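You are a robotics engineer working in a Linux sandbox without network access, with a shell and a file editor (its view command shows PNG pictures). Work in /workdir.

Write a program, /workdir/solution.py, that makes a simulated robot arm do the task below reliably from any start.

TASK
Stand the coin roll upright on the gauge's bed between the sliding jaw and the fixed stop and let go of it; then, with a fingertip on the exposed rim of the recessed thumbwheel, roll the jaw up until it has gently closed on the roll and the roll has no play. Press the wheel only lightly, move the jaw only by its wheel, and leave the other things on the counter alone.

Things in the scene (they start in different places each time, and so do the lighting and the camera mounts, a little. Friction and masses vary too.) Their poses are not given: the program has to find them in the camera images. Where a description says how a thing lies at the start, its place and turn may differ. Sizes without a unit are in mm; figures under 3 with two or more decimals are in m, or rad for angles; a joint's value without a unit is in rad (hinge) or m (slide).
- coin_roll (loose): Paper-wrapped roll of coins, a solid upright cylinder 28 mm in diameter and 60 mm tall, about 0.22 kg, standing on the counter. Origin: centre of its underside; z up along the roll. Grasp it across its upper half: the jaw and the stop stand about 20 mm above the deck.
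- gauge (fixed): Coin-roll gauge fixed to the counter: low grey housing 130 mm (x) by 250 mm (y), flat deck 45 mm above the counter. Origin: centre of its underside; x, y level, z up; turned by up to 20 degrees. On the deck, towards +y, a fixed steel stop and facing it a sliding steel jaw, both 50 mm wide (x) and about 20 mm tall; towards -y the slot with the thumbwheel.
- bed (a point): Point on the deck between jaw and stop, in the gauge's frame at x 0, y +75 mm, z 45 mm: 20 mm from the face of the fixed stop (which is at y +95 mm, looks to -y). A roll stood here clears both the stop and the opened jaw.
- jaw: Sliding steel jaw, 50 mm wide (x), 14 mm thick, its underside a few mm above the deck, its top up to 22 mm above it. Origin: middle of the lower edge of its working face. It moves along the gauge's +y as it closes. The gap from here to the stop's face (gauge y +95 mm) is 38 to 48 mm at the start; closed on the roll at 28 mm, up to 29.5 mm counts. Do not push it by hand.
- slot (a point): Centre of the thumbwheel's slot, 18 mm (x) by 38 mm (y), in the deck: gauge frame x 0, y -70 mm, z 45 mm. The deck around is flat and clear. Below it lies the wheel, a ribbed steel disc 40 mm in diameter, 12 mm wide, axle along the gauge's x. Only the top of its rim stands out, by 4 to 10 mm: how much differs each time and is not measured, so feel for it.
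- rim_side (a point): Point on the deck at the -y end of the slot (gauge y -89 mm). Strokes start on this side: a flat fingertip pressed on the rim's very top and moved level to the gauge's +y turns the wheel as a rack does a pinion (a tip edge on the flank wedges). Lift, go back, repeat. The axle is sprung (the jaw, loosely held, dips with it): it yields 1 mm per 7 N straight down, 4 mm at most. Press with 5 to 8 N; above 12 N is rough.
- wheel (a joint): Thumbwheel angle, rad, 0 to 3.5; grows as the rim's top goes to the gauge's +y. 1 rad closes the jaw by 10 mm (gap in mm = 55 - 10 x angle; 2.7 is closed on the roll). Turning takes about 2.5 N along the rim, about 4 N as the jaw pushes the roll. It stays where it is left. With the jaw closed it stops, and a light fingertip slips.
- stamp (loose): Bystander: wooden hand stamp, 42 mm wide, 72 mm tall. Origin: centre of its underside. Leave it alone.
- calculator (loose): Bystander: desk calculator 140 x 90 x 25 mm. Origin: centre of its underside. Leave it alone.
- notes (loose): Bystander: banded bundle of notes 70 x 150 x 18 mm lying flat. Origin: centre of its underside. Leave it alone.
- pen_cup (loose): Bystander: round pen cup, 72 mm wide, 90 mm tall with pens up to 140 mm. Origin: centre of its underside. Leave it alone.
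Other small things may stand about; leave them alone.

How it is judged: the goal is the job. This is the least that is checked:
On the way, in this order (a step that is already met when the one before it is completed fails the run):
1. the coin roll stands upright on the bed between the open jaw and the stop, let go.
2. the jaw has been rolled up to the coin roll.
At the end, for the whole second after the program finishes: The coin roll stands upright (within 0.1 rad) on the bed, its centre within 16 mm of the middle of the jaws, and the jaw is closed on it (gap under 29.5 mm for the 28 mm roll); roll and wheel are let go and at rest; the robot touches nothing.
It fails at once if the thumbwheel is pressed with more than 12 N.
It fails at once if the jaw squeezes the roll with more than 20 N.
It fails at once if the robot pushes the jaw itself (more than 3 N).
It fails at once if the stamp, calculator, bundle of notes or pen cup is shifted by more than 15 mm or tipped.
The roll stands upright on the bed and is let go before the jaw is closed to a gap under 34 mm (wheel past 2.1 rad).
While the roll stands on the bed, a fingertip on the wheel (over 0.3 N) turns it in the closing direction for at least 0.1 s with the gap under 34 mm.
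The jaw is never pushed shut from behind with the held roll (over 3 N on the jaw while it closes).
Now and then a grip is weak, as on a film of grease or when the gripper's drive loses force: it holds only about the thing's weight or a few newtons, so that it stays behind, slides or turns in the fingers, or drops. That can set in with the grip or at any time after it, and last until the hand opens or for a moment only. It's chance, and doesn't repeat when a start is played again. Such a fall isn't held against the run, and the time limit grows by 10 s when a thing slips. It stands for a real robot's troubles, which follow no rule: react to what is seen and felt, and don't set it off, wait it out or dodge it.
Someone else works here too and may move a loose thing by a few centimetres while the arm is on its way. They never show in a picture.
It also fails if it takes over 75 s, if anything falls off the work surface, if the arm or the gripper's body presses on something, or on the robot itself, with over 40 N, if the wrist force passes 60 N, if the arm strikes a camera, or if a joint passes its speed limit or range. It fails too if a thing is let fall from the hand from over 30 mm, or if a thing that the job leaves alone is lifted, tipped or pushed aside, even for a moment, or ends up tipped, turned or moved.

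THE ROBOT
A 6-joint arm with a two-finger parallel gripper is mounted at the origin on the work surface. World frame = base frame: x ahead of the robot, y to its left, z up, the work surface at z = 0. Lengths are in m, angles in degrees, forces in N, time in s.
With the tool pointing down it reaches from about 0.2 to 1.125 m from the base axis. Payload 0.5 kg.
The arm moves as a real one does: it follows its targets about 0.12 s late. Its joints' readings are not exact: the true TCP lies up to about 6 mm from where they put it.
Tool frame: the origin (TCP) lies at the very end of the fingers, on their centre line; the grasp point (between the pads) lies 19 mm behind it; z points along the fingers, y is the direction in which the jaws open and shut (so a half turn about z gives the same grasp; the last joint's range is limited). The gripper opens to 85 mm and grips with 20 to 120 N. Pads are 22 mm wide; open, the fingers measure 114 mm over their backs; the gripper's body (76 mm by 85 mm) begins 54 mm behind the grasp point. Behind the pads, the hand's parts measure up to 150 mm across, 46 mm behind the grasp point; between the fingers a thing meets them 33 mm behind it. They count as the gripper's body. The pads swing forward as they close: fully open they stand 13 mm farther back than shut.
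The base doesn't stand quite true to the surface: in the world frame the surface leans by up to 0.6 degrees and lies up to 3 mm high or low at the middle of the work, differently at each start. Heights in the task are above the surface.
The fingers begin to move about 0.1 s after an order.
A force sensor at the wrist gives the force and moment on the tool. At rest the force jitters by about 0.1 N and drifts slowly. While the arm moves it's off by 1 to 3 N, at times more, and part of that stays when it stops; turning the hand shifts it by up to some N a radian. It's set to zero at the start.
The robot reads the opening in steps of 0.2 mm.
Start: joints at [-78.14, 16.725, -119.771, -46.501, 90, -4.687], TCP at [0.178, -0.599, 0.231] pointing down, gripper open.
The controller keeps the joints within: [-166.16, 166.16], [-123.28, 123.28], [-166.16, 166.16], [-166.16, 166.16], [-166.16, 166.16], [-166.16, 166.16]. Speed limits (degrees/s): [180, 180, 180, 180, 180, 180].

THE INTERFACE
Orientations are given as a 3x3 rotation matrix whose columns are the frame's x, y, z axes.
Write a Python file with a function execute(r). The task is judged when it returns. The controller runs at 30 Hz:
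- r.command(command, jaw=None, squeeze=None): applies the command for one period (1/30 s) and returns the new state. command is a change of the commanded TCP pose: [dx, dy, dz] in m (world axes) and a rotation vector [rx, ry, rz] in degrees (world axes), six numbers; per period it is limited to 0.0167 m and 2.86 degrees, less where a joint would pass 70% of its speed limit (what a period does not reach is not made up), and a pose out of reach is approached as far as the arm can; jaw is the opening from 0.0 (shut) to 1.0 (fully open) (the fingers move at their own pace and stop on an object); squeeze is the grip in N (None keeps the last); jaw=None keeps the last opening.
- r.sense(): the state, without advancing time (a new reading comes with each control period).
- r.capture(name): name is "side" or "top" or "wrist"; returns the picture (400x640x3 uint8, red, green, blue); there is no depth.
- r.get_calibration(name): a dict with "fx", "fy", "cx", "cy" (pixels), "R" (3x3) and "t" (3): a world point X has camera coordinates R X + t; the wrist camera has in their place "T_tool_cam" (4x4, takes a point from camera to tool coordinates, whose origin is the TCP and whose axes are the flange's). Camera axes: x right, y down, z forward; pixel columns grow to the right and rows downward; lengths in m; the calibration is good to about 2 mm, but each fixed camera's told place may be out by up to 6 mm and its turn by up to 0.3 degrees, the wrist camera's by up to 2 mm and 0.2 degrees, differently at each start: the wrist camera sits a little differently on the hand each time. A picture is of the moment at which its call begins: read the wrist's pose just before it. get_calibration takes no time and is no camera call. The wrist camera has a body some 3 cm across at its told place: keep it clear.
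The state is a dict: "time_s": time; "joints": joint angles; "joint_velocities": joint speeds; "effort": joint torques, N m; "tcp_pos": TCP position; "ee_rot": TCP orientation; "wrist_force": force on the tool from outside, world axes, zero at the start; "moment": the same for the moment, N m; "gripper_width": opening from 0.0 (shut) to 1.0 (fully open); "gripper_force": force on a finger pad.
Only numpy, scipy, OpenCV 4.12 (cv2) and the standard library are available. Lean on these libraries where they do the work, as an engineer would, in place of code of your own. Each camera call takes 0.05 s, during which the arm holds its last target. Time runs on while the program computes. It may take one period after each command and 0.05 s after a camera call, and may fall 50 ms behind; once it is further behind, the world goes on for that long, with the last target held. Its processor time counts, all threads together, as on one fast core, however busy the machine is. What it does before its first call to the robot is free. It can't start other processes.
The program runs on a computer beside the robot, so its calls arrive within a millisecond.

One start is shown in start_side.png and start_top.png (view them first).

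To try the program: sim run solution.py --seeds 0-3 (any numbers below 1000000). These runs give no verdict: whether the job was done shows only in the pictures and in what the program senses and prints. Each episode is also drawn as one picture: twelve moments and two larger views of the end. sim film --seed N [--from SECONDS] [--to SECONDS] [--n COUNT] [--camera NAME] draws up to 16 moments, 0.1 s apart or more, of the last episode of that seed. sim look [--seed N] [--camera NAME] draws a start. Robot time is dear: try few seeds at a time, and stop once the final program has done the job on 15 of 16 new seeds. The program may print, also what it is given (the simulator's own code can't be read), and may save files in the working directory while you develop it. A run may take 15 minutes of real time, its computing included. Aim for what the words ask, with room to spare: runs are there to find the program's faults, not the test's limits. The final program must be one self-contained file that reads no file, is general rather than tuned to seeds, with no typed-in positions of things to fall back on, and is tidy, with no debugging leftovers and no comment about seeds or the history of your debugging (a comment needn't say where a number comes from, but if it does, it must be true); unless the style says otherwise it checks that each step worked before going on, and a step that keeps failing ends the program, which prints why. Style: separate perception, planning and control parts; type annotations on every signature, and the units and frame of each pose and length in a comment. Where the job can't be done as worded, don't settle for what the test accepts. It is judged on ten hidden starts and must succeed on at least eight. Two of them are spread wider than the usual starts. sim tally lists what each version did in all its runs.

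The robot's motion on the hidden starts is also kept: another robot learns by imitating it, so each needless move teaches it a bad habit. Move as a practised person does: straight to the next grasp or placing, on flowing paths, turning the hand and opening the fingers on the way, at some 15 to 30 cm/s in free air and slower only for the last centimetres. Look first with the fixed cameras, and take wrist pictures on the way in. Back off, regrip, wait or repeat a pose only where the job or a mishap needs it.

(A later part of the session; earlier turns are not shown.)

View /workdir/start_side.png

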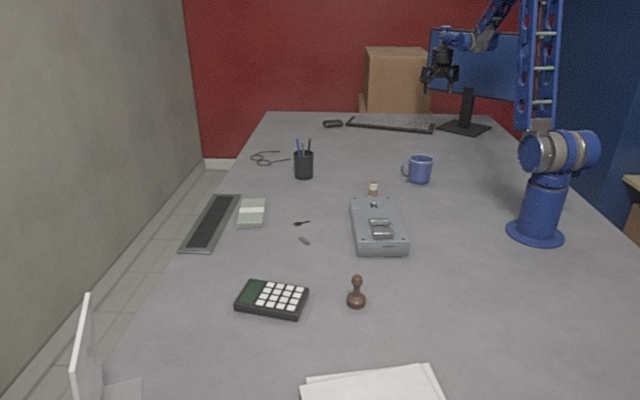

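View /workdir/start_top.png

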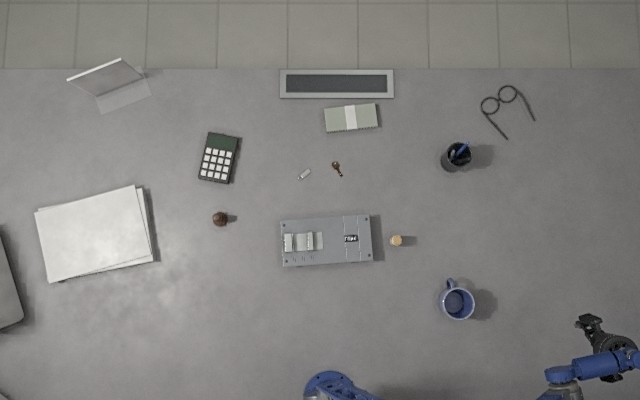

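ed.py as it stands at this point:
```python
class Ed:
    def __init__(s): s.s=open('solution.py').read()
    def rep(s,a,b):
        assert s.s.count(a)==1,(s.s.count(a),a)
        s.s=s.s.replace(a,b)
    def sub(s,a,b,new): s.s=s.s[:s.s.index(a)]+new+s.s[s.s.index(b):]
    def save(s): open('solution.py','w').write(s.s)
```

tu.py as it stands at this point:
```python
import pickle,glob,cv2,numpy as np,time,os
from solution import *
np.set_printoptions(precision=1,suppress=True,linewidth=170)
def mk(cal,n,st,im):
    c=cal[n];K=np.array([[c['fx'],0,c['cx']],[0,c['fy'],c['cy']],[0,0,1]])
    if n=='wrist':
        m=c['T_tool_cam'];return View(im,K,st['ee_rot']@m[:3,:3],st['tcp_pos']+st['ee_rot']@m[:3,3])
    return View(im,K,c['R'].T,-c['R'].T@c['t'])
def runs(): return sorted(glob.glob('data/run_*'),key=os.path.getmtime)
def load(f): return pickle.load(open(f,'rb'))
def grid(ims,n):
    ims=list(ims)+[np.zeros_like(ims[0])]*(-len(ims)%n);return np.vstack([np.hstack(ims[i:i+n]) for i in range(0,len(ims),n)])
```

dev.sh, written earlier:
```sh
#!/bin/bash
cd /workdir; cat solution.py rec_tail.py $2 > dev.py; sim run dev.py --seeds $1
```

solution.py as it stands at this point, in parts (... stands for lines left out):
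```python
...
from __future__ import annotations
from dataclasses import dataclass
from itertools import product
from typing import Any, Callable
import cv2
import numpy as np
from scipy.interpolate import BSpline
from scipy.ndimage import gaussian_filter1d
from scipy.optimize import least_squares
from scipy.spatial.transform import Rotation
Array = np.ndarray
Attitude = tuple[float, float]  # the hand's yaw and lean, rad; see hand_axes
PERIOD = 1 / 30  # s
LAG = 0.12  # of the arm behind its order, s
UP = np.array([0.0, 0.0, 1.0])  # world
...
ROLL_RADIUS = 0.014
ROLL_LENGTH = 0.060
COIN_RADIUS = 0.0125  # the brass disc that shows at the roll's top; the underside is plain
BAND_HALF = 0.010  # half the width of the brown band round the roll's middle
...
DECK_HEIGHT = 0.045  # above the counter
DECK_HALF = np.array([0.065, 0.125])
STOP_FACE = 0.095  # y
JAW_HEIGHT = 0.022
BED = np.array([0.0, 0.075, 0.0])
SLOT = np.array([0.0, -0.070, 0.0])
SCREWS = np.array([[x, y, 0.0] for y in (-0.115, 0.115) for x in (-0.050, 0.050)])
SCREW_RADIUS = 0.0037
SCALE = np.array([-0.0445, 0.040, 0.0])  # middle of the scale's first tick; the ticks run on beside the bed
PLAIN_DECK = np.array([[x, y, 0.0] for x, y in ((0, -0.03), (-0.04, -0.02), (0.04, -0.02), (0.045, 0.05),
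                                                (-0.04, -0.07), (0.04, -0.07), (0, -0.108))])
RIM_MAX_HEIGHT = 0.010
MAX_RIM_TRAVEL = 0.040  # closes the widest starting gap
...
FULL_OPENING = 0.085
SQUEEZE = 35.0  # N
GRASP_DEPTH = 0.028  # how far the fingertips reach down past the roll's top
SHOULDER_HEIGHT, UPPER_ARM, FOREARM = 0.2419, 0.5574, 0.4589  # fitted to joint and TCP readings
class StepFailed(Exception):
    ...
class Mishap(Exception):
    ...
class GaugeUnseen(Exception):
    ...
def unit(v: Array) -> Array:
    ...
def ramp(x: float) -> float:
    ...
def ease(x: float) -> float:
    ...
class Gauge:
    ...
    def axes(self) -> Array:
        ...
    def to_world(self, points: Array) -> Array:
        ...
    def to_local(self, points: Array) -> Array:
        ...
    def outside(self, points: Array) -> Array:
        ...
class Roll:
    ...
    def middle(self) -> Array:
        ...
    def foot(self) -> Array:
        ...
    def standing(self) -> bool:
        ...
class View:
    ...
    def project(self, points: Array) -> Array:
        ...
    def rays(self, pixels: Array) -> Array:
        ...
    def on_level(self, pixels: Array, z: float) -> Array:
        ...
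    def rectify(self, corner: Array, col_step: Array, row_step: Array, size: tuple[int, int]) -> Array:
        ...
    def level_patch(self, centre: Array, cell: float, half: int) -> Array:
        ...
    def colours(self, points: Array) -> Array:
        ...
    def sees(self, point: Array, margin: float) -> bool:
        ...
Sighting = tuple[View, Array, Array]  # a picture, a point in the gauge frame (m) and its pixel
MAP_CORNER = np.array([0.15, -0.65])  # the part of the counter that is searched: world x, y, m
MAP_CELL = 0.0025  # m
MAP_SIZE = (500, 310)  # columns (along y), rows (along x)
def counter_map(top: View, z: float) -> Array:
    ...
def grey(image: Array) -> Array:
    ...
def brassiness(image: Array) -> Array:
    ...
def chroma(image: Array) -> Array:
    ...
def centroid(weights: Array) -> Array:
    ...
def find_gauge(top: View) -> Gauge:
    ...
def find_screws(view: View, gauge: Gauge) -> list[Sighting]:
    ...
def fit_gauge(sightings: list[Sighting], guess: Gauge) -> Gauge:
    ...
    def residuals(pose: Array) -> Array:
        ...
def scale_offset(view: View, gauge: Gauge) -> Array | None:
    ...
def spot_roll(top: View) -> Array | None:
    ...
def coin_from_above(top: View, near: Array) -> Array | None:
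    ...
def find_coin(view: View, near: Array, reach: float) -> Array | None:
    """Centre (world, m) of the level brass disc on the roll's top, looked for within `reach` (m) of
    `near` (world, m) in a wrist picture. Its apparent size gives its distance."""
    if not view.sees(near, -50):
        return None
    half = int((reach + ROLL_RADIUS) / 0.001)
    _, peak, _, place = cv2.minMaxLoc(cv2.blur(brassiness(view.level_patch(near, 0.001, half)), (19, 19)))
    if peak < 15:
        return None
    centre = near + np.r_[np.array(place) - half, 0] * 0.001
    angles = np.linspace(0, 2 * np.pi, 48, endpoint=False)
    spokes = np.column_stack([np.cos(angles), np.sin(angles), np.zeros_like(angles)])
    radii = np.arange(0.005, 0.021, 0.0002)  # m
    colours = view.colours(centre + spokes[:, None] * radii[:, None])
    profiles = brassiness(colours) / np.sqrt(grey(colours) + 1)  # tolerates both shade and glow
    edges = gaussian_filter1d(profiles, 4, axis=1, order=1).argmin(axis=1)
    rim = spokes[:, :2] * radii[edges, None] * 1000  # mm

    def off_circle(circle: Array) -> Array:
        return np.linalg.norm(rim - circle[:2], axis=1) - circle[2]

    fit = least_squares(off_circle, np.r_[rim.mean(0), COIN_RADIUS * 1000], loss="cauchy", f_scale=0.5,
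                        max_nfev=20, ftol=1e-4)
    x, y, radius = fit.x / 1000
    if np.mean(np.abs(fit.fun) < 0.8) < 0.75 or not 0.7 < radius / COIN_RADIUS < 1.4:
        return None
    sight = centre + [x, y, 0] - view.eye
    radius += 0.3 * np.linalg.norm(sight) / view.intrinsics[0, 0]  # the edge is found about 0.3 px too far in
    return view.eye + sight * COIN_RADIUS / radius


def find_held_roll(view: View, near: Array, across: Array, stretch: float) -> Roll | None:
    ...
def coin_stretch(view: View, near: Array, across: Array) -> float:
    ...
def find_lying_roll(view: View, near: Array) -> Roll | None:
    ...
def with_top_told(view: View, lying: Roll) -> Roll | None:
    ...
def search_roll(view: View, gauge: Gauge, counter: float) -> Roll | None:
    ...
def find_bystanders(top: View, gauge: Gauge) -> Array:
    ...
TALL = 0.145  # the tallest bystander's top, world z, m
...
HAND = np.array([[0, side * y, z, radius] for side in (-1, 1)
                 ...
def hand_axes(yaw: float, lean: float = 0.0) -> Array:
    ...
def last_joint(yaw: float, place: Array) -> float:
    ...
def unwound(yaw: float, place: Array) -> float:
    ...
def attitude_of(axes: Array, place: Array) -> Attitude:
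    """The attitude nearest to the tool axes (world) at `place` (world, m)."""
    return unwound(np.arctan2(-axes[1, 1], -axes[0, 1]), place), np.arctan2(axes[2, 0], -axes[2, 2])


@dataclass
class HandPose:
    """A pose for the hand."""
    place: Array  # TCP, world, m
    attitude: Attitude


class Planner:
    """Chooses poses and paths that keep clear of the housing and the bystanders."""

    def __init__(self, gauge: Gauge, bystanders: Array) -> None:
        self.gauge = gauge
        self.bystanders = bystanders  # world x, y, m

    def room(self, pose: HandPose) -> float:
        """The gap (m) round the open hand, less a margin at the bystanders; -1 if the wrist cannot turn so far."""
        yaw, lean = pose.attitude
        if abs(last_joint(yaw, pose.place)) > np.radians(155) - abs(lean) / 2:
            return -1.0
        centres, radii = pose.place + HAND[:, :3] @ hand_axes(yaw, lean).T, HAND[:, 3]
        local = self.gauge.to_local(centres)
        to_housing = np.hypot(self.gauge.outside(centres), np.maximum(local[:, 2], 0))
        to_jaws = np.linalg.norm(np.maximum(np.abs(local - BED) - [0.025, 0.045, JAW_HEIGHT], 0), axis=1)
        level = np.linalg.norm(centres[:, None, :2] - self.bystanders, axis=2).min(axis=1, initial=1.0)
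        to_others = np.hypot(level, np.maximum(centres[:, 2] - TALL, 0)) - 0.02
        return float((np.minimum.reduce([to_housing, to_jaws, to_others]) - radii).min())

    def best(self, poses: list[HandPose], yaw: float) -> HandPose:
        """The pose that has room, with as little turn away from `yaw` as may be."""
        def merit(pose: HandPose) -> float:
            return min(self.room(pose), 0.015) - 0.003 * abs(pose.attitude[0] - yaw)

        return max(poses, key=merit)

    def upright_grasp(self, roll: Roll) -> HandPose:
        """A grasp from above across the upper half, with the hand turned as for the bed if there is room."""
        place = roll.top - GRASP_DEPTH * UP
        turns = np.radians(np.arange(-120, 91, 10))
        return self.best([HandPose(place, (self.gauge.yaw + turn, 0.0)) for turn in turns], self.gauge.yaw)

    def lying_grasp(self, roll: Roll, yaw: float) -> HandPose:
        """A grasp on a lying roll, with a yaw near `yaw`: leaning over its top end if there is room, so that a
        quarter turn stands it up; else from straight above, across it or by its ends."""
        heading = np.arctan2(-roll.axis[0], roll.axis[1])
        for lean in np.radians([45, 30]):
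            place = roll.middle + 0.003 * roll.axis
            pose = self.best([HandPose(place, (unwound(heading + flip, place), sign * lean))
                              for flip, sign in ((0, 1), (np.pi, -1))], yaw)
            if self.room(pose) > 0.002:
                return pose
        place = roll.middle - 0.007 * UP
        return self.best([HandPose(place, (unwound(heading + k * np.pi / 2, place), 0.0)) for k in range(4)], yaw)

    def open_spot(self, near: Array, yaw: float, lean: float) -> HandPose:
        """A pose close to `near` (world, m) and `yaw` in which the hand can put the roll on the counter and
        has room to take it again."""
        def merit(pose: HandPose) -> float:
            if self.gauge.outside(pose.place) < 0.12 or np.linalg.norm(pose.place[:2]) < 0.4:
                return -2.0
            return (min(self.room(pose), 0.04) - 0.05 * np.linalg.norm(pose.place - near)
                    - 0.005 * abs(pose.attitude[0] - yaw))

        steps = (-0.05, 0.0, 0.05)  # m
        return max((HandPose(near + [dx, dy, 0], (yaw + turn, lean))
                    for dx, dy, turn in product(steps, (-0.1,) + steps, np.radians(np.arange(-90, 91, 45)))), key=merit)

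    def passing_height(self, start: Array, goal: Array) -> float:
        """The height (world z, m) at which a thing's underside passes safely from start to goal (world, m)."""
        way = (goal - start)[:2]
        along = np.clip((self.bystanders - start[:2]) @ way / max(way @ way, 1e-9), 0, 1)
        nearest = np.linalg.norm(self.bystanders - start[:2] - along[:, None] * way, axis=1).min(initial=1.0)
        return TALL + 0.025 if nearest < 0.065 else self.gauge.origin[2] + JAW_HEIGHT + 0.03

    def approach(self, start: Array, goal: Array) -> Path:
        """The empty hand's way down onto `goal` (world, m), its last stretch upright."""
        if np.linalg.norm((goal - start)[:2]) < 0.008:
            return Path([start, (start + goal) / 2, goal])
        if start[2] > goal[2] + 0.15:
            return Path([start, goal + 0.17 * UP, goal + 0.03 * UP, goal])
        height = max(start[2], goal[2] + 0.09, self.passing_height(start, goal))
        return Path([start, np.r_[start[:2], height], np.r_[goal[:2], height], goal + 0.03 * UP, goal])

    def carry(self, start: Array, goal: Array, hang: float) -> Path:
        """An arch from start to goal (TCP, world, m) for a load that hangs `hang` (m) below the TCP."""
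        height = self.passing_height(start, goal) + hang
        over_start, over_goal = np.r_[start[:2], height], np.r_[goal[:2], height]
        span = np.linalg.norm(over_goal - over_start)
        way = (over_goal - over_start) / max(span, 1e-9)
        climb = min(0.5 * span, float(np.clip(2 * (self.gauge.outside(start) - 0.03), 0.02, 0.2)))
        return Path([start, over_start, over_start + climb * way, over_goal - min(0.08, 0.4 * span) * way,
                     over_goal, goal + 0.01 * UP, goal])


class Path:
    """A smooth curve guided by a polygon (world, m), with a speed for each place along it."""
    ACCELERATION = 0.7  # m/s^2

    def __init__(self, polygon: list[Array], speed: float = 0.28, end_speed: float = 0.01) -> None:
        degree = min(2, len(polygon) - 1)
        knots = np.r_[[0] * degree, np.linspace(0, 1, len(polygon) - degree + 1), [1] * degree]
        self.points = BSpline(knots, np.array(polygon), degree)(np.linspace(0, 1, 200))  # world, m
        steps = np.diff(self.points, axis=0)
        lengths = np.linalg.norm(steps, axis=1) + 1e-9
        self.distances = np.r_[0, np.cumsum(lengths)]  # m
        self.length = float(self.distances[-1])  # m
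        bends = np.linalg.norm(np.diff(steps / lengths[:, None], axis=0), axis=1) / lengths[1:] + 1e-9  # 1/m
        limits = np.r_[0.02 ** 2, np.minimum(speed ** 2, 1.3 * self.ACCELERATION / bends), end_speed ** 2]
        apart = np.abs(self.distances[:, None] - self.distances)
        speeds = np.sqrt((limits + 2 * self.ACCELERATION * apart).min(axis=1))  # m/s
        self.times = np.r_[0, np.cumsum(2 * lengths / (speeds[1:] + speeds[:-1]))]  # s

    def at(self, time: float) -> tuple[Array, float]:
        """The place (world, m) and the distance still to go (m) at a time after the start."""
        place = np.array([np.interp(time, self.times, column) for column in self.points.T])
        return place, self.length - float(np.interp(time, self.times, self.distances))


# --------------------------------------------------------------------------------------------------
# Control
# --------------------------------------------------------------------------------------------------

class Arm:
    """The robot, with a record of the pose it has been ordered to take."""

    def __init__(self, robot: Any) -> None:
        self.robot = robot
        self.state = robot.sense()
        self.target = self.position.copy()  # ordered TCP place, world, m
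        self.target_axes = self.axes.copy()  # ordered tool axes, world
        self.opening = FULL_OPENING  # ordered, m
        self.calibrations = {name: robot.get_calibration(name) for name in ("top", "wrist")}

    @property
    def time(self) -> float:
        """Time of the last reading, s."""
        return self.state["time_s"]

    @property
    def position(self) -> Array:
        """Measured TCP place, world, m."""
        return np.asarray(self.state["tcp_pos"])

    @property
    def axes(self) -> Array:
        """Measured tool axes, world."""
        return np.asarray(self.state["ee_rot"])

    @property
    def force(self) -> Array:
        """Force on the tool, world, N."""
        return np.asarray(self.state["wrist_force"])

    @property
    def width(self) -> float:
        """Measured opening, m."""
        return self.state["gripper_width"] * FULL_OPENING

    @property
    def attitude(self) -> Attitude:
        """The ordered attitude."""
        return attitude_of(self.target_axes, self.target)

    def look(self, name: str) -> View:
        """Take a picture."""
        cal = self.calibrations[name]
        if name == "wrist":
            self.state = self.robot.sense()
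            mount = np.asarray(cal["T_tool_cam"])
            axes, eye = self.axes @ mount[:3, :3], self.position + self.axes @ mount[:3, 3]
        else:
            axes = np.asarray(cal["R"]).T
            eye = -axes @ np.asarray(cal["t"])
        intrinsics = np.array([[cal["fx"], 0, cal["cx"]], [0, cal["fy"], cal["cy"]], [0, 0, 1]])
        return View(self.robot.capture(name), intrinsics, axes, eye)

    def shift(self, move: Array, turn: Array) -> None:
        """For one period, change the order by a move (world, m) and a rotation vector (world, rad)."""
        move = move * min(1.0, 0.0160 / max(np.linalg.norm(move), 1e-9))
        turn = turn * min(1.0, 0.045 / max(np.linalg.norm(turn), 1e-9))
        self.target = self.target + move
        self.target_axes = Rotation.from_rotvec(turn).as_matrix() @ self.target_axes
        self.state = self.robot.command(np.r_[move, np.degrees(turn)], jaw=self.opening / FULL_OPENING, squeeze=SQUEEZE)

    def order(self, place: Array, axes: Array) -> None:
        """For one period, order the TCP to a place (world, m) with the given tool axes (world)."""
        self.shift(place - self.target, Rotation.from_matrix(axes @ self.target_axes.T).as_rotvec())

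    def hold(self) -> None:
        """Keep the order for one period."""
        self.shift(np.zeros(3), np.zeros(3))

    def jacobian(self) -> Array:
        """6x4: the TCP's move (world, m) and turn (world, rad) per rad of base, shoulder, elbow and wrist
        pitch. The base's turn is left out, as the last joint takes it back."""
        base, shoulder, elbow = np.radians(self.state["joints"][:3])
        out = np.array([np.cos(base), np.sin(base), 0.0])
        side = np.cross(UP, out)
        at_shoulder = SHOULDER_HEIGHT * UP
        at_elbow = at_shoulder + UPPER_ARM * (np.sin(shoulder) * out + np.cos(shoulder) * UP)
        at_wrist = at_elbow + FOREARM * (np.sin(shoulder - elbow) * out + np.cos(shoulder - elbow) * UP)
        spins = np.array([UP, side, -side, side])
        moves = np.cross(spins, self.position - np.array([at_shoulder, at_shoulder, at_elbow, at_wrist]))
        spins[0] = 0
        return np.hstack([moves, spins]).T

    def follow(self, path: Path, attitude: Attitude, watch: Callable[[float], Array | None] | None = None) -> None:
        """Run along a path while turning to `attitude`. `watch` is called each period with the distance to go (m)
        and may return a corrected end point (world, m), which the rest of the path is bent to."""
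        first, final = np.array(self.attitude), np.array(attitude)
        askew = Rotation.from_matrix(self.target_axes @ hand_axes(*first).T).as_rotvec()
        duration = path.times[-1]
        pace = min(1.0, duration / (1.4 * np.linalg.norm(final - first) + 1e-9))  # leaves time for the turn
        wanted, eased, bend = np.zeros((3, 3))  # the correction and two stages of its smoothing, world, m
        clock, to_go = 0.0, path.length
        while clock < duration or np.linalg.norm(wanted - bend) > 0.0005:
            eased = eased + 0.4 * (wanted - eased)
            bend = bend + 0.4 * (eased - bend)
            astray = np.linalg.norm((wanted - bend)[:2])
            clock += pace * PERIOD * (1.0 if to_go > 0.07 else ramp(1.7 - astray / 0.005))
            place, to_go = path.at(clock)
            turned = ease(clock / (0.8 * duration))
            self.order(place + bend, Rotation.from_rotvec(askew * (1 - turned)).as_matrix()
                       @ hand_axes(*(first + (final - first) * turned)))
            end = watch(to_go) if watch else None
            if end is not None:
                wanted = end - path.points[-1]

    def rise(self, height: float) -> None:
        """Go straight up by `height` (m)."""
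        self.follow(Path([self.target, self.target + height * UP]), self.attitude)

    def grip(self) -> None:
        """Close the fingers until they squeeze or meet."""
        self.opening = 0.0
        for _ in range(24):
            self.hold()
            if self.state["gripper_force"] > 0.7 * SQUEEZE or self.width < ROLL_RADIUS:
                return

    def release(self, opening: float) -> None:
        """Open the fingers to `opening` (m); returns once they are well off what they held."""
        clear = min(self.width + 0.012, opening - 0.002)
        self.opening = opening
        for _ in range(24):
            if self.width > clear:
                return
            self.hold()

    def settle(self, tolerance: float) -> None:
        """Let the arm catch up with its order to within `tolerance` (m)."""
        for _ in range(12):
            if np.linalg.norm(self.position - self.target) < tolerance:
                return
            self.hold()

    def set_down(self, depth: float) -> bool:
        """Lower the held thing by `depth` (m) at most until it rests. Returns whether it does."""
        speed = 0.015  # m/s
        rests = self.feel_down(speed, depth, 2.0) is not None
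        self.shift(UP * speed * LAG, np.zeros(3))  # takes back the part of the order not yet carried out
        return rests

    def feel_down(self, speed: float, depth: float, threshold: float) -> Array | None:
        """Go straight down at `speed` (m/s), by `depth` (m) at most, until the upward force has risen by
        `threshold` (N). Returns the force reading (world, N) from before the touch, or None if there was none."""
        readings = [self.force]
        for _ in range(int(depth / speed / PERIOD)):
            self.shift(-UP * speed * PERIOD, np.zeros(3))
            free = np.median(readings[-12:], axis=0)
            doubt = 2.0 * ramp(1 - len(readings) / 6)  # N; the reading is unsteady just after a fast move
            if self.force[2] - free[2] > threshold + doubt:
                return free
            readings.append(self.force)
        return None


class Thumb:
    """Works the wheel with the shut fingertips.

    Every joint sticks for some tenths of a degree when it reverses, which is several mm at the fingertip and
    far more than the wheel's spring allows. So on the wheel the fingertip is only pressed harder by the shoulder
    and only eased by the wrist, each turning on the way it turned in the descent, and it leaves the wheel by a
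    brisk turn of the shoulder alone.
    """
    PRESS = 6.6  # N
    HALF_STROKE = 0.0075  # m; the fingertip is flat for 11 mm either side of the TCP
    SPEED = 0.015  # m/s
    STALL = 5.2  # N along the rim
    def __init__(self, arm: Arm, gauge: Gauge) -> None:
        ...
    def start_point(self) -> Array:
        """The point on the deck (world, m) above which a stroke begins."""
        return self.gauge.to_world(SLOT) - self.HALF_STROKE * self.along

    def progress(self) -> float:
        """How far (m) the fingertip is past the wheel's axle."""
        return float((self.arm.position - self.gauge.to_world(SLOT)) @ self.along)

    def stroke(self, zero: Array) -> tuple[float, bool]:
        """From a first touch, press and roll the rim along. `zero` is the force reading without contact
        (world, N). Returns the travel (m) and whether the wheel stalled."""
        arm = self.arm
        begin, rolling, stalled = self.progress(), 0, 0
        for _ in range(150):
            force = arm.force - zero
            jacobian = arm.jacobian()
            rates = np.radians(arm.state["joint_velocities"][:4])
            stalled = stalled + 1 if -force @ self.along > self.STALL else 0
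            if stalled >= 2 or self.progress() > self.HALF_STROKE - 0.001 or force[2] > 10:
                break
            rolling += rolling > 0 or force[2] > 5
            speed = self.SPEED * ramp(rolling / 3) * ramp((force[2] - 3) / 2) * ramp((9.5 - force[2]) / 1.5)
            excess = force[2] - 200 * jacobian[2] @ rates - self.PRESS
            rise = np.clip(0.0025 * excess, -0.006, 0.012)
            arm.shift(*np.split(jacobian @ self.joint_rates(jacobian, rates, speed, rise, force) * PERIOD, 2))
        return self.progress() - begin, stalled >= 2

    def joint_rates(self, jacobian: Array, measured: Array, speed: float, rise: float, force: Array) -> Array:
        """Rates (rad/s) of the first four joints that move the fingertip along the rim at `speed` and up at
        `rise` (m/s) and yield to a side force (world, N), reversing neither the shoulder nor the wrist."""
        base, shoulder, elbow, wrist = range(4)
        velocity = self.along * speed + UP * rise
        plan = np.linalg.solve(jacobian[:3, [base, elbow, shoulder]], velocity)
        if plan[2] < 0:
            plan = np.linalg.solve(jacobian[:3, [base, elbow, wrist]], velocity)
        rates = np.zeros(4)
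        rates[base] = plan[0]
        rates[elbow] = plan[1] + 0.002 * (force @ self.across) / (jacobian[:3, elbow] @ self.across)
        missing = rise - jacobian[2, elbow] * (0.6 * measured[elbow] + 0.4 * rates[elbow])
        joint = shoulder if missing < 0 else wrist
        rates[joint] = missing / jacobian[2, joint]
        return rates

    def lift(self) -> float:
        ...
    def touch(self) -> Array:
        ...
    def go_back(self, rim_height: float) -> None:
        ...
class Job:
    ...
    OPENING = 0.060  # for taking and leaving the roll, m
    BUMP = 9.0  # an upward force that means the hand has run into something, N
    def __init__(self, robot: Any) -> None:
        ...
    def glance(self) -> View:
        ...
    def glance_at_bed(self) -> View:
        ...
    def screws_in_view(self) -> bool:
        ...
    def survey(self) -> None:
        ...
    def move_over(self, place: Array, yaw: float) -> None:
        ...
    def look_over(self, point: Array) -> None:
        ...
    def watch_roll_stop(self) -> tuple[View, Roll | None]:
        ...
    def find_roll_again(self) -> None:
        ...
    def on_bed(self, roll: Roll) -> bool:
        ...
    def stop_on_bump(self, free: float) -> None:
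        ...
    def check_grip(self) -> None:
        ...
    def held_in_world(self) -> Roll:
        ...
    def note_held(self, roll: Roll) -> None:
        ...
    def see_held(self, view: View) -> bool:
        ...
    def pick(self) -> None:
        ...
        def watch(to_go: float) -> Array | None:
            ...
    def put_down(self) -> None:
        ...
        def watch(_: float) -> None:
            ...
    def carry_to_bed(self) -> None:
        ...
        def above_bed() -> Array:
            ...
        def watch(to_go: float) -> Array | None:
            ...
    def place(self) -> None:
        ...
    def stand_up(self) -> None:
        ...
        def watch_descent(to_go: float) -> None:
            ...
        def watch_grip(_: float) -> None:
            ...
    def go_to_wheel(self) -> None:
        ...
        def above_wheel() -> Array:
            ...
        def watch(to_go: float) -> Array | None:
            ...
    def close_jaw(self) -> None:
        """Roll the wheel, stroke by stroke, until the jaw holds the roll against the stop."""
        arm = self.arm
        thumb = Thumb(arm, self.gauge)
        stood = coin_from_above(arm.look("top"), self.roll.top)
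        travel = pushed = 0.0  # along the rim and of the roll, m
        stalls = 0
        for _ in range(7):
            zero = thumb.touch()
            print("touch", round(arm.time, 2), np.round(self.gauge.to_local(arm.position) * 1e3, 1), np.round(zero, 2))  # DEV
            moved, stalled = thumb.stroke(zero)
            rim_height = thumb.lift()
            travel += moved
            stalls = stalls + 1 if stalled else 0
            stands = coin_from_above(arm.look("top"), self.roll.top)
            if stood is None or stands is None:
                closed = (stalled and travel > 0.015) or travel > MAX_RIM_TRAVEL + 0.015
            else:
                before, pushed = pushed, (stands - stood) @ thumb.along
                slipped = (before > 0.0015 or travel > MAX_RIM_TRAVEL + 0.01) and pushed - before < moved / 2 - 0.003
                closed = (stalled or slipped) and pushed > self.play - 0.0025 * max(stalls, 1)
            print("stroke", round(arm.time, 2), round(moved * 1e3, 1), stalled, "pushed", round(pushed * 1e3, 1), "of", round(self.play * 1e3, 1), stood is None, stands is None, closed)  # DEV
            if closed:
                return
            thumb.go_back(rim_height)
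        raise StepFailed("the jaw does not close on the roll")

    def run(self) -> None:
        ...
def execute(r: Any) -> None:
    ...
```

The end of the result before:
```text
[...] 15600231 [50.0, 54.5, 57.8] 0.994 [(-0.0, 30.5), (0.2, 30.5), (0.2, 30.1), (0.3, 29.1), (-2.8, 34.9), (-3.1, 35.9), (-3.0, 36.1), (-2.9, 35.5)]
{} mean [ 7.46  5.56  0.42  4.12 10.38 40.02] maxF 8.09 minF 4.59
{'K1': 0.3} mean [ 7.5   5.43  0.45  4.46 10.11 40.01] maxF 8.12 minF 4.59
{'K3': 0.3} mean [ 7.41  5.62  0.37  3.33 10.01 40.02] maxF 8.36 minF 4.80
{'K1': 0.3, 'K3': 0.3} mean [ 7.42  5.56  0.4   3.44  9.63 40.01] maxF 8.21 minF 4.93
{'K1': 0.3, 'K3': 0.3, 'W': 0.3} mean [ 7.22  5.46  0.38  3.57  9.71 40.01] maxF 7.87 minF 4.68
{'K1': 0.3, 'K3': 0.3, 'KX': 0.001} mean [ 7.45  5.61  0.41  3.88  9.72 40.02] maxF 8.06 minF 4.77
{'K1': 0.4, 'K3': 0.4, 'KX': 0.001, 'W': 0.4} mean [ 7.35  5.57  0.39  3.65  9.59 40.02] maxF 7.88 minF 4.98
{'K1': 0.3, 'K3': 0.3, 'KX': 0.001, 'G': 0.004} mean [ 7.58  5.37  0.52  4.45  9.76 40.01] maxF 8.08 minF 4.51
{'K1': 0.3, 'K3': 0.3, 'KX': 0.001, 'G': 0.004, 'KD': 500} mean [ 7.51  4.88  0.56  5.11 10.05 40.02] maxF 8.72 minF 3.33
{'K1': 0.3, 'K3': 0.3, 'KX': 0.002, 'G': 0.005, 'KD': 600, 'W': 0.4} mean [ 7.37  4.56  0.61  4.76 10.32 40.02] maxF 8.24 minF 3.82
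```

```bash
cd /workdir; python3 - <<'E'
from ed import Ed
e=Ed()
e.rep("radius += 0.3 *","radius += 0.5 *");e.rep("about 0.3 px too far in","about half a pixel too far in")
e.rep("0.002 * (force @ self.across)","0.0015 * (force @ self.across)")
e.rep("(0.6 * measured[elbow] + 0.4 * rates[elbow])","(0.4 * measured[elbow] + 0.6 * rates[elbow])")
e.rep('''            arm.shift(*np.split(jacobian @ self.joint_rates(jacobian, rates, speed, rise, force) * PERIOD, 2))
''','''            turns = self.joint_rates(jacobian, rates, speed, rise, force) * PERIOD
            if 1 <= rolling <= 3:
                turns += self.slack(jacobian) / 3
            arm.shift(*np.split(jacobian @ turns, 2))
''')
e.rep('''    def joint_rates(''','''    def slack(self, jacobian: Array) -> Array:
        """The turns (rad) that bring the base and the elbow, which reverse as a stroke begins, to the point of moving."""
        outward = unit(jacobian[:2, 2]) @ self.along[:2]
        return np.radians(0.33) * np.array([1.0, 0.0, np.clip(outward / 0.15, -1, 1), 0.0])

    def joint_rates(''')
e.rep("STALL = 5.2  # N along the rim","STALL = 4.9  # N along the rim; pushing the roll takes about 4")
e.rep("def stroke(self, zero: Array)","def stroke(self, zero: Array, stall: float)")
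e.rep('''(world, N). Returns the travel (m) and whether the wheel stalled."""''','''(world, N). Returns the travel (m) and whether the wheel stalled, resisting with over `stall` (N)."""''')
e.rep("self.along > self.STALL","self.along > stall")
e.rep("thumb.stroke(zero)","thumb.stroke(zero, thumb.STALL + 0.7 * min(stalls, 2))")
e.rep("stalls = stalls + 1 if stalled else 0","stalls += stalled")
e.rep("pushed > self.play - 0.0025 * max(stalls, 1)","pushed > self.play - (0.002 if stalls < 2 else 0.005)")
e.save()
E
cat > tamper_tail.py <<'E'
def _tamper(s,c,jaw,squeeze):
    st=s.r.sense()
    if not hasattr(s,'ph'): s.ph=0
    if s.ph==0 and st['gripper_force']>20: s.ph=1;s.t0=st['time_s'];s.p0=st['tcp_pos'].copy()
    if s.ph==1 and np.linalg.norm((st['tcp_pos']-s.p0)[:2])>=DIST: s.ph=2;s.t0=st['time_s'];print('TAMPER',s.t0,st['tcp_pos'])
    if s.ph==2:
        if st['time_s']<s.t0+.2: return c,.42,squeeze
        s.ph=3
    return c,jaw,squeeze
E
tt(){ (echo DIST=$2; cat tamper_tail.py) > tt.py; ./dev.sh $1 tt.py | grep -v "^ *gauge\|held\|touch"; }; tt 12 0.0; tt 13,14 0.06; tt 15,16 0.17
```

```text
seed 12: ran (16.4 s)
  peaks (forces smoothed over 0.04 s; joint_speed as a share of its limit): {'wrist_N': 13.11, 'joint_speed': 0.29}
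  printed:
    coin 1.52 0.151 [ 446.8 -328.7   60.2]
    coin 1.9 0.085 [ 446.7 -328.3   57.8]
    coin 2.12 0.042 [ 446.4 -328.8   59.6]
    TAMPER 3.05 [ 0.44691427 -0.32994772  0.03357323]
    At 3.5 s the roll was slipping in the hand; looking for the roll.
    search 3.93 (array([ 446.4, -329.6,   31.5]), array([0., 0., 1.]))
    scale [ 0.4 -0.4  0. ]
    set 7.88 True [ 1.2 74.4  1.1]
    scale [-0.4 -0.   0. ]
    left [ 1.1 75.5 59.6]
    stroke 12.3 15.1 False pushed 3.2 of 5.8 False False False
    stroke 14.58 6.7 True pushed 6.1 of 5.8 False False True
    The jaw is closed on the roll.
    /workdir/data/run_15727300.pkl
seed 12 drawn, picture: /workdir/pics/film_16_12.png
1 run
seed 13: ran (27.45 s)
  peaks (forces smoothed over 0.04 s; joint_speed as a share of its limit): {'wrist_N': 21.17, 'joint_speed': 0.7}; upsets: ['coin_roll was moved 32 mm at 1.2 s']
  printed:
    coin 1.62 0.16 [ 539.3 -457.7   60.1]
    coin 2.03 0.085 [ 539.4 -458.5   62. ]
    coin 2.25 0.043 [ 539.4 -458.9   62.3]
    TAMPER 3.9 [ 0.53795697 -0.3997611   0.1265568 ]
    At 4.3 s the roll is not in the hand; looking for the roll.
    search 4.73 None
    search 5.83 (array([ 502.8, -283.3,   16.3]), array([ 0.6, -0.8,  0. ]))
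    search 6.83 (array([ 502.9, -283.9,   16.3]), array([ 0.61, -0.79,  0.  ]))
    lying grasp [37.63576602 45.        ] False 0.03518884696927941
    drop [ 0.565 -0.422  0.044] [ 37.63576602 -45.        ] 0.058039060095970034
    coin 12.85 0.159 None
    coin 13.5 0.09 [ 563.9 -424.2   69.3]
    coin 13.92 0.042 [ 561.5 -418.5   64. ]
    scale [0.4 0.4 0. ]
    set 17.63 True [ 1.2 75.6  4.3]
    scale [0. 0. 0.]
    left [ 1.5 73.4 66.4]
    stroke 21.1 11.9 False pushed 0.1 of 4.0 False False False
    stroke 22.02 -0.0 False pushed -0.0 of 4.0 False False False
    stroke 22.8 -0.0 False pushed -0.0 of 4.0 False False False
    stroke 23.55 -0.0 False pushed -0.0 of 4.0 False False False
    stroke 24.3 -0.0 False pushed 0.0 of 4.0 False False False
    stroke 25.05 -0.0 False pushed -0.0 of 4.0 False False False
    stroke 25.83 -0.0 False pushed -0.0 of 4.0 False False False
    Stopped: the jaw does not close on the roll.
    /workdir/data/run_15759062.pkl
seed 14: ran (34.65 s)
  peaks (forces smoothed over 0.04 s; joint_speed as a share of its limit): {'wrist_N': 3.5, 'joint_speed': 0.7}
  printed:
    coin 1.85 0.157 [ 468.7 -207.3   55. ]
    coin 2.27 0.086 [ 468.2 -208.2   54.9]
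    coin 2.48 0.044 [ 468.2 -208.4   56.3]
    TAMPER 4.3 [ 0.48999482 -0.14769862  0.11953839]
    At 4.7 s the roll is not in the hand; looking for the roll.
    search 5.13 None
    search 6.27 (array([477.2, -57.3,  13.5]), array([ 0.71, -0.7 ,  0.  ]))
    search 7.3 (array([477.4, -58. ,  14.1]), array([ 0.72, -0.7 ,  0.  ]))
    lying grasp [45.82252321 45.        ] False 0.08980767839527601
    drop [ 0.418 -0.202  0.042] [ 45.82252321 -45.        ] 0.05103579604920697
    At 9.5 s the roll is not in the hand; looking for the roll.
    search 10.43 (array([475.7, -56.7,  11.5]), array([ 0.67, -0.75,  0.  ]))
    search 12.5 (array([476.5, -57.3,  11.6]), array([ 0.72, -0.69,  0.  ]))
    lying grasp [46.07557569 45.        ] False 0.09159524595345953
    drop [ 0.418 -0.202  0.04 ] [ 46.07557569 -45.        ] 0.04980371108807063
    At 14.7 s the roll is not in the hand; looking for the roll.
    search 15.63 (array([475.7, -56.7,  11.6]), array([ 0.67, -0.74,  0.  ]))
    search 17.7 (array([476.6, -57.4,  11.6]), array([ 0.71, -0.7 ,  0.  ]))
    lying grasp [45.60302707 45.        ] False 0.0910957256139312
    drop [ 0.418 -0.202  0.04 ] [ 45.60302707 -45.        ] 0.05032422751724117
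    At 19.9 s the roll is not in the hand; looking for the roll.
    search 20.83 (array([475.7, -56.8,  11.5]), array([ 0.67, -0.74,  0.  ]))
    search 22.9 (array([476.6, -57.2,  11.5]), array([ 0.72, -0.69,  0.  ]))
    lying grasp [46.09527926 45.        ] False 0.09164494536284934
    drop [ 0.418 -0.202  0.039] [ 46.09527926 -45.        ] 0.04974541344553975
    At 25.1 s the roll is not in the hand; looking for the roll.
    search 26.03 (array([475.7, -56.9,  11.5]), array([ 0.68, -0.73,  0.  ]))
    search 28.1 (array([476.8, -57.3,  11.6]), array([ 0.72, -0.69,  0.  ]))
    lying grasp [46.23353038 45.        ] False 0.09169442876665393
    drop [ 0.418 -0.202  0.04 ] [ 46.23353038 -45.        ] 0.04962166567166545
    At 30.3 s the roll is not in the hand; looking for the roll.
    search 31.23 (array([475.6, -56.9,  11.5]), array([ 0.69, -0.72,  0.  ]))
    search 33.3 (array([476.9, -57.3,  11.4]), array([ 0.72, -0.69,  0.  ]))
    Stopped: the roll could not be stood on the bed.
    /workdir/data/run_15760169.pkl
seed 13 drawn, picture: /workdir/pics/film_18_13.png
seed 14 drawn, picture: /workdir/pics/film_18_14.png
2 run
seed 15: ran (29.97 s)
  peaks (forces smoothed over 0.04 s; joint_speed as a share of its limit): {'wrist_N': 10.69, 'joint_speed': 0.65}
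  printed:
    coin 1.55 0.157 [ 471.  -324.3   55.4]
    coin 1.93 0.09 [ 470.2 -325.4   50.4]
    coin 2.18 0.04 [ 469.  -325.6   49. ]
    TAMPER 4.3167 [ 0.46493817 -0.14833686  0.12334331]
    At 4.8 s the roll is not in the hand; looking for the roll.
    search 5.55 (array([ 515.7, -141.3,   10.7]), array([ 1.  , -0.07,  0.  ]))
    search 6.62 (array([ 515.9, -140.7,   10.8]), array([ 1.  , -0.09,  0.  ]))
    lying grasp [ 84.56026385 -45.        ] False 0.04188104221821433
    drop [ 0.468 -0.318  0.039] [39.56026385 45.        ] 0.062188772355345694
    scale None
    set 19.1 True [ 1.3 74.8  0.5]
    scale [ 0.4 -2.8  0. ]
    left [ 1.1 77.6 61.3]
    stroke 23.48 15.1 False pushed -0.0 of 2.6 False False False
    stroke 26.27 14.9 False pushed 2.7 of 2.6 False False False
    stroke 28.15 0.8 True pushed 2.7 of 2.6 False False True
    The jaw is closed on the roll.
    /workdir/data/run_15802478.pkl
seed 16: ran (21.85 s)
  peaks (forces smoothed over 0.04 s; joint_speed as a share of its limit): {'wrist_N': 9.83, 'joint_speed': 0.26}; upsets: ['coin_roll was moved 20 mm at 1.4 s']
  printed:
    coin 1.75 0.156 None
    coin 2.17 0.084 [ 465.5 -220.9   60.7]
    coin 2.45 0.043 [ 465.3 -221.3   61.9]
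    TAMPER 4.6167 [ 0.53885913 -0.04835078  0.13087962]
    At 5.0 s the roll is not in the hand; looking for the roll.
    search 5.85 (array([555.8,  -2.5,  29.9]), array([0., 0., 1.]))
    coin 6.27 0.088 [556.1  -2.7  60. ]
    coin 6.55 0.039 [556.1  -2.6  60.4]
    scale [-0.  -0.4  0. ]
    set 10.37 True [ 0.8 74.9  0.4]
    scale [0. 0. 0.]
    left [ 0.9 76.3 58.7]
    stroke 14.6 14.9 False pushed 0.1 of 5.5 False False False
    stroke 17.55 15.0 False pushed 2.0 of 5.5 False False False
    stroke 20.03 7.4 True pushed 5.5 of 5.5 False False True
    The jaw is closed on the roll.
    /workdir/data/run_15787107.pkl
seed 15 drawn, picture: /workdir/pics/film_20_15.png
seed 16 drawn, picture: /workdir/pics/film_20_16.png
2 run
```

```bash
cd /workdir; python3 - <<'E'
from tu import *
for f in ['15759062','15760169','15802478']:
    cal,pics,log=load(f'data/run_{f}.pkl');print(f)
    for c,j,s in log[150:720:12 if f!='15802478' else 30]:
        if f=='15760169' and s['time_s']>11:break
        print(round(s['time_s'],1),s['tcp_pos']*1e3,(s['tcp_pos']-c)*1e3,np.degrees(attitude_of(s['ee_rot'],s['tcp_pos'])),round(np.degrees(s['ee_rot'][2,1]),1),s['joints'].round(),abs(s['joint_velocities']).max().round(),s['wrist_force'],round(s['gripper_width']*85))
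E
sim film --seed 14 --from 7.3 --to 10 --n 12
```

```text
15759062
5.4 [ 544.5 -305.2  159.1] [ -5.5 -13.  -10.6] [-10.1  -0. ] 0.4 [ -34.   23. -123.  -56.   90.   66.] 13.0 [ 0.2 -1.   1. ] 60
5.8 [ 552.6 -287.4  171.2] [ 1.1 -1.1  1.2] [-10.    0.2] -0.0 [ -32.   22. -123.  -55.   90.   68.] 0.0 [0.1 0.4 0. ] 60
6.3 [ 578.7 -303.8  175.9] [-12.3   6.2   5.9] [-10.    0.3] -0.3 [ -32.   24. -119.  -53.   90.   68.] 19.0 [1.5 0.6 0.3] 60
6.7 [ 594.1 -312.8  171.4] [-0.4 -0.7  1.4] [-10.    0.2] 0.0 [ -32.   26. -116.  -52.   90.   68.] 0.0 [ 0.1  0.2 -0.2] 60
7.2 [ 586.1 -311.   168.9] [14.3 -6.4 -3.8] [-7.   2.9] 0.2 [ -31.   25. -118.  -54.   87.   65.] 23.0 [0.6 0.2 0.4] 52
7.6 [ 528.2 -291.4  166.2] [17.6 -6.8 14. ] [11.  20.1] -0.5 [ -29.   24. -132.  -80.   75.   49.] 109.0 [-0.5 -0.9  1. ] 52
8.0 [ 507.2 -283.5  107. ] [ 6.2 -1.9 32.9] [30.2 38.4] -0.6 [ -27.   43. -141. -128.   71.   27.] 112.0 [ 0.2 -0.7  0.6] 52
8.4 [ 503.6 -278.8   32.7] [ 2.5  2.8 13.4] [36.9 43.9] -0.1 [ -28.   60. -139. -150.   73.   19.] 15.0 [-0.6  1.1 -1. ] 52
8.8 [ 502.7 -282.2   21.6] [ 1.6 -0.7  5.3] [36.7 44.2] -0.3 [ -28.   62. -139. -152.   73.   19.] 1.0 [-0.2  0.4 -0. ] 52
9.2 [ 502.2 -282.9   21. ] [ 1.2 -1.4  4.7] [36.6 44.2] -0.2 [ -28.   62. -138. -152.   73.   19.] 0.0 [ 0.   0.4 -0.2] 29
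9.6 [ 502.9 -282.7   27.8] [  1.6  -0.5 -19. ] [36.8 39.4] 0.1 [ -29.   57. -139. -144.   75.   19.] 66.0 [-1.   1.1 -2.3] 21
10.0 [ 504.7 -290.    94.3] [ -4.4   9.3 -28. ] [36.7 19.3] 0.5 [ -32.   34. -138. -100.   83.   20.] 126.0 [-0.3  1.  -1.2] 21
10.4 [ 522.4 -327.8  122. ] [-10.4  23.9 -10. ] [37.  -7.7] 0.8 [ -37.   27. -121.  -50.   91.   16.] 119.0 [-1.1 -0.5 -1.1] 21
10.8 [ 555.3 -399.6  124.6] [-5.6 13.9  0. ] [ 37.2 -32.6] 0.9 [-42.  36. -96. -10.  95.  10.] 68.0 [ 0.7 -1.  -3.2] 21
11.2 [ 564.4 -420.1   74.5] [-0.6  2.4 12.1] [ 37.3 -41.7] 1.0 [-43.  45. -88.  -1.  96.   8.] 14.0 [ 1.4 -0.7 -3. ] 21
11.6 [ 565.4 -420.9   39. ] [ 0.4  1.6 -3.3] [ 37.3 -41.7] 1.0 [-43.  47. -88.  -4.  96.   8.] 2.0 [ 0.4 -0.2 -2.1] 21
12.0 [ 565.1 -420.6   32.8] [ 0.1  1.9 -3.5] [ 37.3 -41.7] 1.0 [-43.  48. -89.  -5.  96.   8.] 1.0 [ 0.6 -0.6 -2.2] 21
12.4 [ 565.  -420.5   26.6] [ 0.   2.  -3.7] [ 37.3 -41.7] 1.0 [-43.  48. -89.  -5.  96.   8.] 1.0 [ 0.5 -0.5  0.6] 21
12.8 [ 564.8 -419.1   24.9] [ -0.2   3.4 -16.6] [ 36.9 -41.6] 1.0 [-43.  48. -89.  -6.  96.   8.] 12.0 [ 0.9  0.2 -0.9] 59
13.2 [ 564.6 -418.2   73.6] [  0.4   2.9 -29.7] [ 23.4 -29.1] 1.3 [-44.  40. -98. -21. 100.  21.] 60.0 [-0.2 -0.5  0.7] 60
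13.7 [ 559.  -418.8  105.4] [ -4.2   3.  -10.7] [ 0.9 -8.4] 1.1 [ -43.   34. -111.  -48.   95.   46.] 49.0 [0.4 0.3 0.6] 60
14.1 [ 561.8 -423.2   70.5] [-0.2 -3.5 16.4] [-10.8   3. ] 0.2 [ -40.   37. -115.  -64.   87.   60.] 22.0 [-0.4  0.   0.9] 60
14.5 [ 560.7 -417.5   31.4] [-0.8  1.1 -4.6] [-11.    3.2] 0.5 [ -40.   41. -116.  -68.   87.   61.] 1.0 [ 0.5  0.2 -0.6] 56
15.0 [ 561.6 -416.4   31.4] [  0.2   1.6 -17.7] [-10.9   3.3] 0.5 [ -40.   41. -116.  -68.   87.   61.] 7.0 [ 2.2 -1.3  0.9] 26
15.4 [ 560.5 -390.2   95.1] [  0.8 -22.6 -25.5] [-11.    3.1] 0.7 [ -38.   34. -117.  -62.   87.   63.] 24.0 [0.3 0.8 0. ] 26
15.8 [ 555.6 -284.7  120.5] [  0.1 -28.2  -7.8] [-10.9   3.1] 0.9 [ -31.   28. -124.  -62.   87.   70.] 22.0 [-0.1 -0.  -1.1] 26
16.3 [ 551.8 -173.   120.9] [  0.5 -28.6  -6.8] [-11.    3.2] 0.8 [ -21.   25. -130.  -64.   87.   80.] 25.0 [-1.4 -0.9 -3.4] 26
16.8 [546.9 -56.9 120.5] [  3.5 -20.5  -6.5] [-10.9   3.3] 0.8 [ -10.   23. -133.  -65.   87.   91.] 19.0 [ 1.4 -0.6 -1.5] 26
17.2 [538.1  30.1 116.1] [ 0.8 -1.9  5.6] [-10.7   3.3] 0.1 [  -1.   23. -135.  -67.   87.  100.] 7.0 [ 0.   1.4 -1. ] 26
17.6 [539.6  34.2  78.3] [ 1.6  2.  -2.5] [-10.9   3.2] 0.1 [  -1.   29. -135.  -73.   87.  100.] 8.0 [-5.8  0.1 21. ] 26
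18.0 [535.8  34.4  76.6] [ -1.6   5.3 -21.8] [-10.9   3.4] 1.0 [  -1.   28. -135.  -72.   87.  100.] 14.0 [ 0.6 -0.1 -0.8] 60
18.5 [531.7 -18.7 114.4] [ 8.2 34.3 -0.6] [-10.4   3.2] 0.3 [  -6.   23. -136.  -68.   87.   94.] 29.0 [ 0.6 -0.1 -0.5] 60
19.0 [ 516.9 -111.3   76.9] [ 4.5  5.5 11.5] [-10.5   3.2] -0.1 [ -16.   29. -137.  -76.   87.   84.] 16.0 [ 0.1 -1.5 -0.7] 0
19.4 [ 512.8 -114.7   53. ] [ 0.6  2.5 -4. ] [-10.4   3.3] 0.4 [ -17.   32. -138.  -79.   87.   84.] 1.0 [ 0.5  0.4 -0. ] 0
19.8 [ 512.6 -115.    50. ] [ 1.4  0.6 -4. ] [-10.4   3.3] 0.4 [ -17.   32. -138.  -80.   87.   84.] 2.0 [-1.9  0.6  6.3] 0
20.2 [ 512.8 -112.7   50. ] [ 1.7 -5.2 -2.9] [-10.8   3.4] 0.3 [ -17.   32. -138.  -80.   87.   84.] 2.0 [ 1.3 -2.5  5.6] 0
20.6 [ 513.8 -107.    49.4] [ 1.2 -5.3 -3.4] [-10.8   3.4] 0.4 [ -16.   32. -138.  -80.   87.   85.] 2.0 [ 1.1 -2.4  6.8] 0
21.0 [ 514.8 -101.7   49.7] [ -2.7  -2.7 -14.9] [-10.8   3.4] 0.3 [ -15.   32. -138.  -80.   87.   85.] 3.0 [-0.2 -2.3  2.6] 0
21.5 [ 513.6 -104.7   55.8] [ 0.7 10.4 -2.2] [-10.2   3.3] 0.1 [ -16.   31. -138.  -80.   87.   84.] 6.0 [ 0.4  0.5 -0.4] 0
21.9 [ 511.4 -113.5   49.2] [-1.4  1.4 -9.9] [-10.3   3.2] 0.3 [ -17.   32. -138.  -80.   87.   84.] 1.0 [-7.7  4.6 11.2] 0
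22.3 [ 512.6 -114.    54.5] [0.4 3.2 1.2] [-10.5   3.3] -0.1 [ -17.   32. -138.  -80.   87.   84.] 3.0 [ 0.3  0.3 -0. ] 0
22.7 [ 512.5 -114.1   50. ] [ -0.8  -0.2 -13.2] [-10.5   3.3] 0.0 [ -17.   32. -138.  -81.   87.   84.] 3.0 [-3.5  1.9  5.5] 0
23.2 [ 511.7 -113.7   52.1] [-0.6  3.5 -0.7] [-10.4   3.3] 0.1 [ -17.   32. -138.  -80.   87.   84.] 4.0 [0.3 0.1 0.1] 0
23.6 [ 513.9 -114.4   55.2] [-0.5  1.3 -9.2] [-10.5   3.4] -0.5 [ -17.   32. -138.  -81.   87.   84.] 3.0 [ 0.3  0.1 -0. ] 0
24.0 [ 511.7 -113.7   49.8] [-0.5  3.4 -2.3] [-10.3   3.3] 0.3 [ -17.   32. -138.  -80.   87.   84.] 2.0 [-2.   0.7  6.8] 0
24.5 [ 514.8 -114.5   56.4] [ 2.   2.3 -2.6] [-10.4   3.4] -0.6 [ -17.   32. -138.  -81.   87.   84.] 0.0 [ 0.1  0.  -0.3] 0
24.9 [ 512.  -113.7   49.3] [ 0.7  0.9 -6. ] [-10.3   3.3] 0.3 [ -17.   32. -138.  -80.   87.   84.] 2.0 [-4.3  1.5 10.1] 0
25.3 [ 513.9 -114.1   55.6] [1.6 3.1 1.8] [-10.4   3.4] -0.3 [ -17.   32. -138.  -80.   87.   84.] 4.0 [-0.   0.5  0. ] 0
15760169
5.4 [520.4 -82.2  92.8] [ -0.9  -1.  -15.4] [15.  -0.1] 0.4 [ -14.   26. -137.  -72.   90.   61.] 15.0 [ 0.3 -0.4 -1. ] 60
5.8 [505.6 -64.2 159. ] [ 12.3 -13.1 -10.1] [14.6  0.1] 0.1 [ -13.   16. -137.  -63.   90.   62.] 23.0 [-1.4 -0.4  1.4] 60
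6.2 [486.2 -43.8 170.3] [ 0.3 -0.8  0.3] [14.6  0.1] 0.1 [ -11.   13. -139.  -62.   90.   64.] 0.0 [ 0.3  0.1 -0.2] 60
6.7 [510.7 -53.5 174.1] [-20.8  11.7   4.1] [14.7  0.3] -0.2 [ -12.   14. -136.  -60.   90.   64.] 22.0 [0.2 1.  0.7] 60
7.1 [550.6 -74.6 171.7] [-0.4  0.1  1.7] [14.5  0.2] -0.0 [ -13.   17. -131.  -59.   90.   63.] 1.0 [-0.   0.2 -0.2] 60
7.6 [547.2 -78.1 170.7] [14.8 -8.  -1.5] [15.6  2.2] 0.1 [ -13.   17. -132.  -60.   88.   62.] 23.0 [ 1.1 -0.1 -0.7] 52
8.0 [492.9 -63.8 159.4] [15.2 -7.2 22.6] [29.1 21.9] -0.6 [  -6.   20. -145.  -89.   73.   53.] 120.0 [1.6 0.7 1.3] 52
8.4 [482.3 -60.4  85.9] [ 7.1 -4.5 43. ] [40.8 38.4] -0.8 [  -2.   48. -151. -138.   63.   41.] 100.0 [-0.8 -0.3 -0.3] 52
8.8 [477.9 -60.   32.2] [ 2.7 -4.  18.1] [42.7 40.8] -0.4 [  -2.   61. -149. -151.   62.   38.] 4.0 [ 0.  -0.2  0. ] 52
9.2 [478.8 -57.5  32.3] [ 3.6 -1.5 18.2] [43. 41.] -0.6 [  -1.   61. -149. -152.   62.   38.] 0.0 [0.  0.1 0.1] 52
9.6 [478.6 -57.2  31.5] [ 3.4 -1.3 15.9] [43.  40.9] -0.6 [  -1.   61. -149. -152.   62.   38.] 0.0 [-0.2  0.   0.1] 0
10.0 [478.3 -57.2  30.7] [ 3.1 -1.3 15.1] [43.  40.8] -0.4 [  -1.   61. -149. -151.   62.   38.] 1.0 [-0.1  0.1 -0. ] 53
10.4 [479.5 -57.1  33.1] [ 4.2 -1.1 17.5] [43.  40.9] -0.6 [  -1.   61. -149. -151.   62.   38.] 0.0 [ 0.1 -0.2  0. ] 60
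10.9 [478.5 -54.9  51.3] [ 2.   1.5 -4.1] [37.7 32.3] 0.2 [  -2.   49. -150. -130.   66.   45.] 117.0 [ 1.   0.9 -0.5] 60
15802478
5.5 [470.7 -53.2 125.5] [ 0.3 -1.   1.6] [-18.8   0.2] -0.0 [ -13.   18. -143.  -71.   90.   96.] 0.0 [ 0.  -0.2  0.2] 60
6.6 [410.5 -60.  171.1] [ 0.7 -0.5  1.1] [-18.2   0.2] 0.0 [ -15.    7. -147.  -64.   90.   93.] 1.0 [ 0.1 -0.1  0.1] 60
7.6 [ 463.2 -101.5  172.3] [-16.1   9.9   6.5] [ 16.6 -14.8] 0.0 [ -24.   11. -136.  -48.  101.   49.] 77.0 [-0.5 -1.6 -0.1] 52
8.6 [ 515.9 -144.9   88.6] [-3.  -3.9 21.3] [ 77.2 -41.5] -0.0 [ -19.   32. -112.  -13.   86.   -5.] 20.0 [0.1 1.4 0.9] 52
9.6 [ 520.1 -142.1   12.3] [ 1.3 -1.1  1.6] [ 84.6 -44.8] 0.0 [ -17.   40. -111.  -17.   82.   -9.] 0.0 [-0.4 -0.1  0.3] 52
10.6 [ 517.5 -138.7   44.8] [ -0.7   4.7 -29.4] [ 80.5 -36.3] -0.0 [ -18.   34. -116.  -25.   85.   -7.] 34.0 [-0.6  2.1 -3.5] 21
11.6 [ 493.  -237.3  130.6] [10.  26.9  1.8] [49.7 26.2] 0.1 [ -29.   32. -145. -112.   85.   10.] 103.0 [-0.   0.7 -1.9] 21
12.6 [ 467.9 -314.7   41.7] [0.4 2.8 2.9] [39.9 44.8] 0.1 [ -35.   61. -141. -156.   79.   11.] 6.0 [-0.2  0.  -2.8] 21
13.6 [ 467.7 -318.6   30.8] [ 0.2 -1.1  1.2] [39.5 45.3] -0.0 [ -36.   62. -140. -157.   79.   11.] 0.0 [-0.5  0.1  0.2] 30
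14.6 [ 467.3 -317.9   24.8] [-1.5  0.6 -4. ] [ 2.6 16.1] 0.3 [ -35.   41. -136.  -97.   77.   52.] 73.0 [ 0.3  0.  -0.3] 60
15.6 [ 469.8 -319.8   29.3] [ 0.2 -0.6  1. ] [-18.2   0.2] 0.0 [ -39.   36. -132.  -79.   90.   69.] 0.0 [-0.  0. -0.] 52
16.7 [ 471.2 -246.6  130.3] [  1.2 -36.7   0.9] [-18.8   0.2] -0.3 [ -33.   21. -136.  -67.   90.   76.] 25.0 [ 0.2  0.9 -2. ] 26
17.9 [470.4  38.4 132.1] [  0.3 -31.5   2.5] [-18.7   0.1] 0.0 [  -1.   17. -143.  -70.   90.  107.] 28.0 [-0.7 -0.3 -2. ] 26
18.9 [470.9  98.3  80.4] [ 0.7 -0.8  3.4] [-18.3   0.1] -0.0 [   6.   26. -143.  -79.   90.  114.] 3.0 [-0.3  0.  -2.4] 26
20.0 [450.   32.2 113.9] [10.2 30.8  5.4] [-17.9   0.2] 0.1 [  -2.   19. -146.  -75.   90.  106.] 34.0 [-0.2 -0.1  1.5] 60
21.1 [422.7 -54.7  55. ] [ 0.3 -0.8  2.5] [-18.2   0.2] -0.0 [ -14.   30. -150.  -90.   90.   94.] 2.0 [ 0.1 -0.3 -0. ] 0
22.1 [422.6 -54.8  47.2] [-1.  -2.8  1.7] [-18.2   0.2] -0.0 [ -14.   31. -150.  -92.   90.   94.] 1.0 [-1.4  0.1  6.8] 0
23.1 [426.3 -43.3  47.4] [-3.1 -5.8  1.6] [-18.6   0.1] -0.4 [ -13.   32. -150.  -92.   90.   96.] 2.0 [ 0.8 -2.9  6.5] 0
24.1 [426.6 -55.   56.5] [ 4.2 -1.1  6.3] [-18.2   0.1] -0.6 [ -14.   30. -150.  -90.   90.   94.] 3.0 [ 0.3 -0.   0.7] 0
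picture: /workdir/pics/part_0_14.png
```

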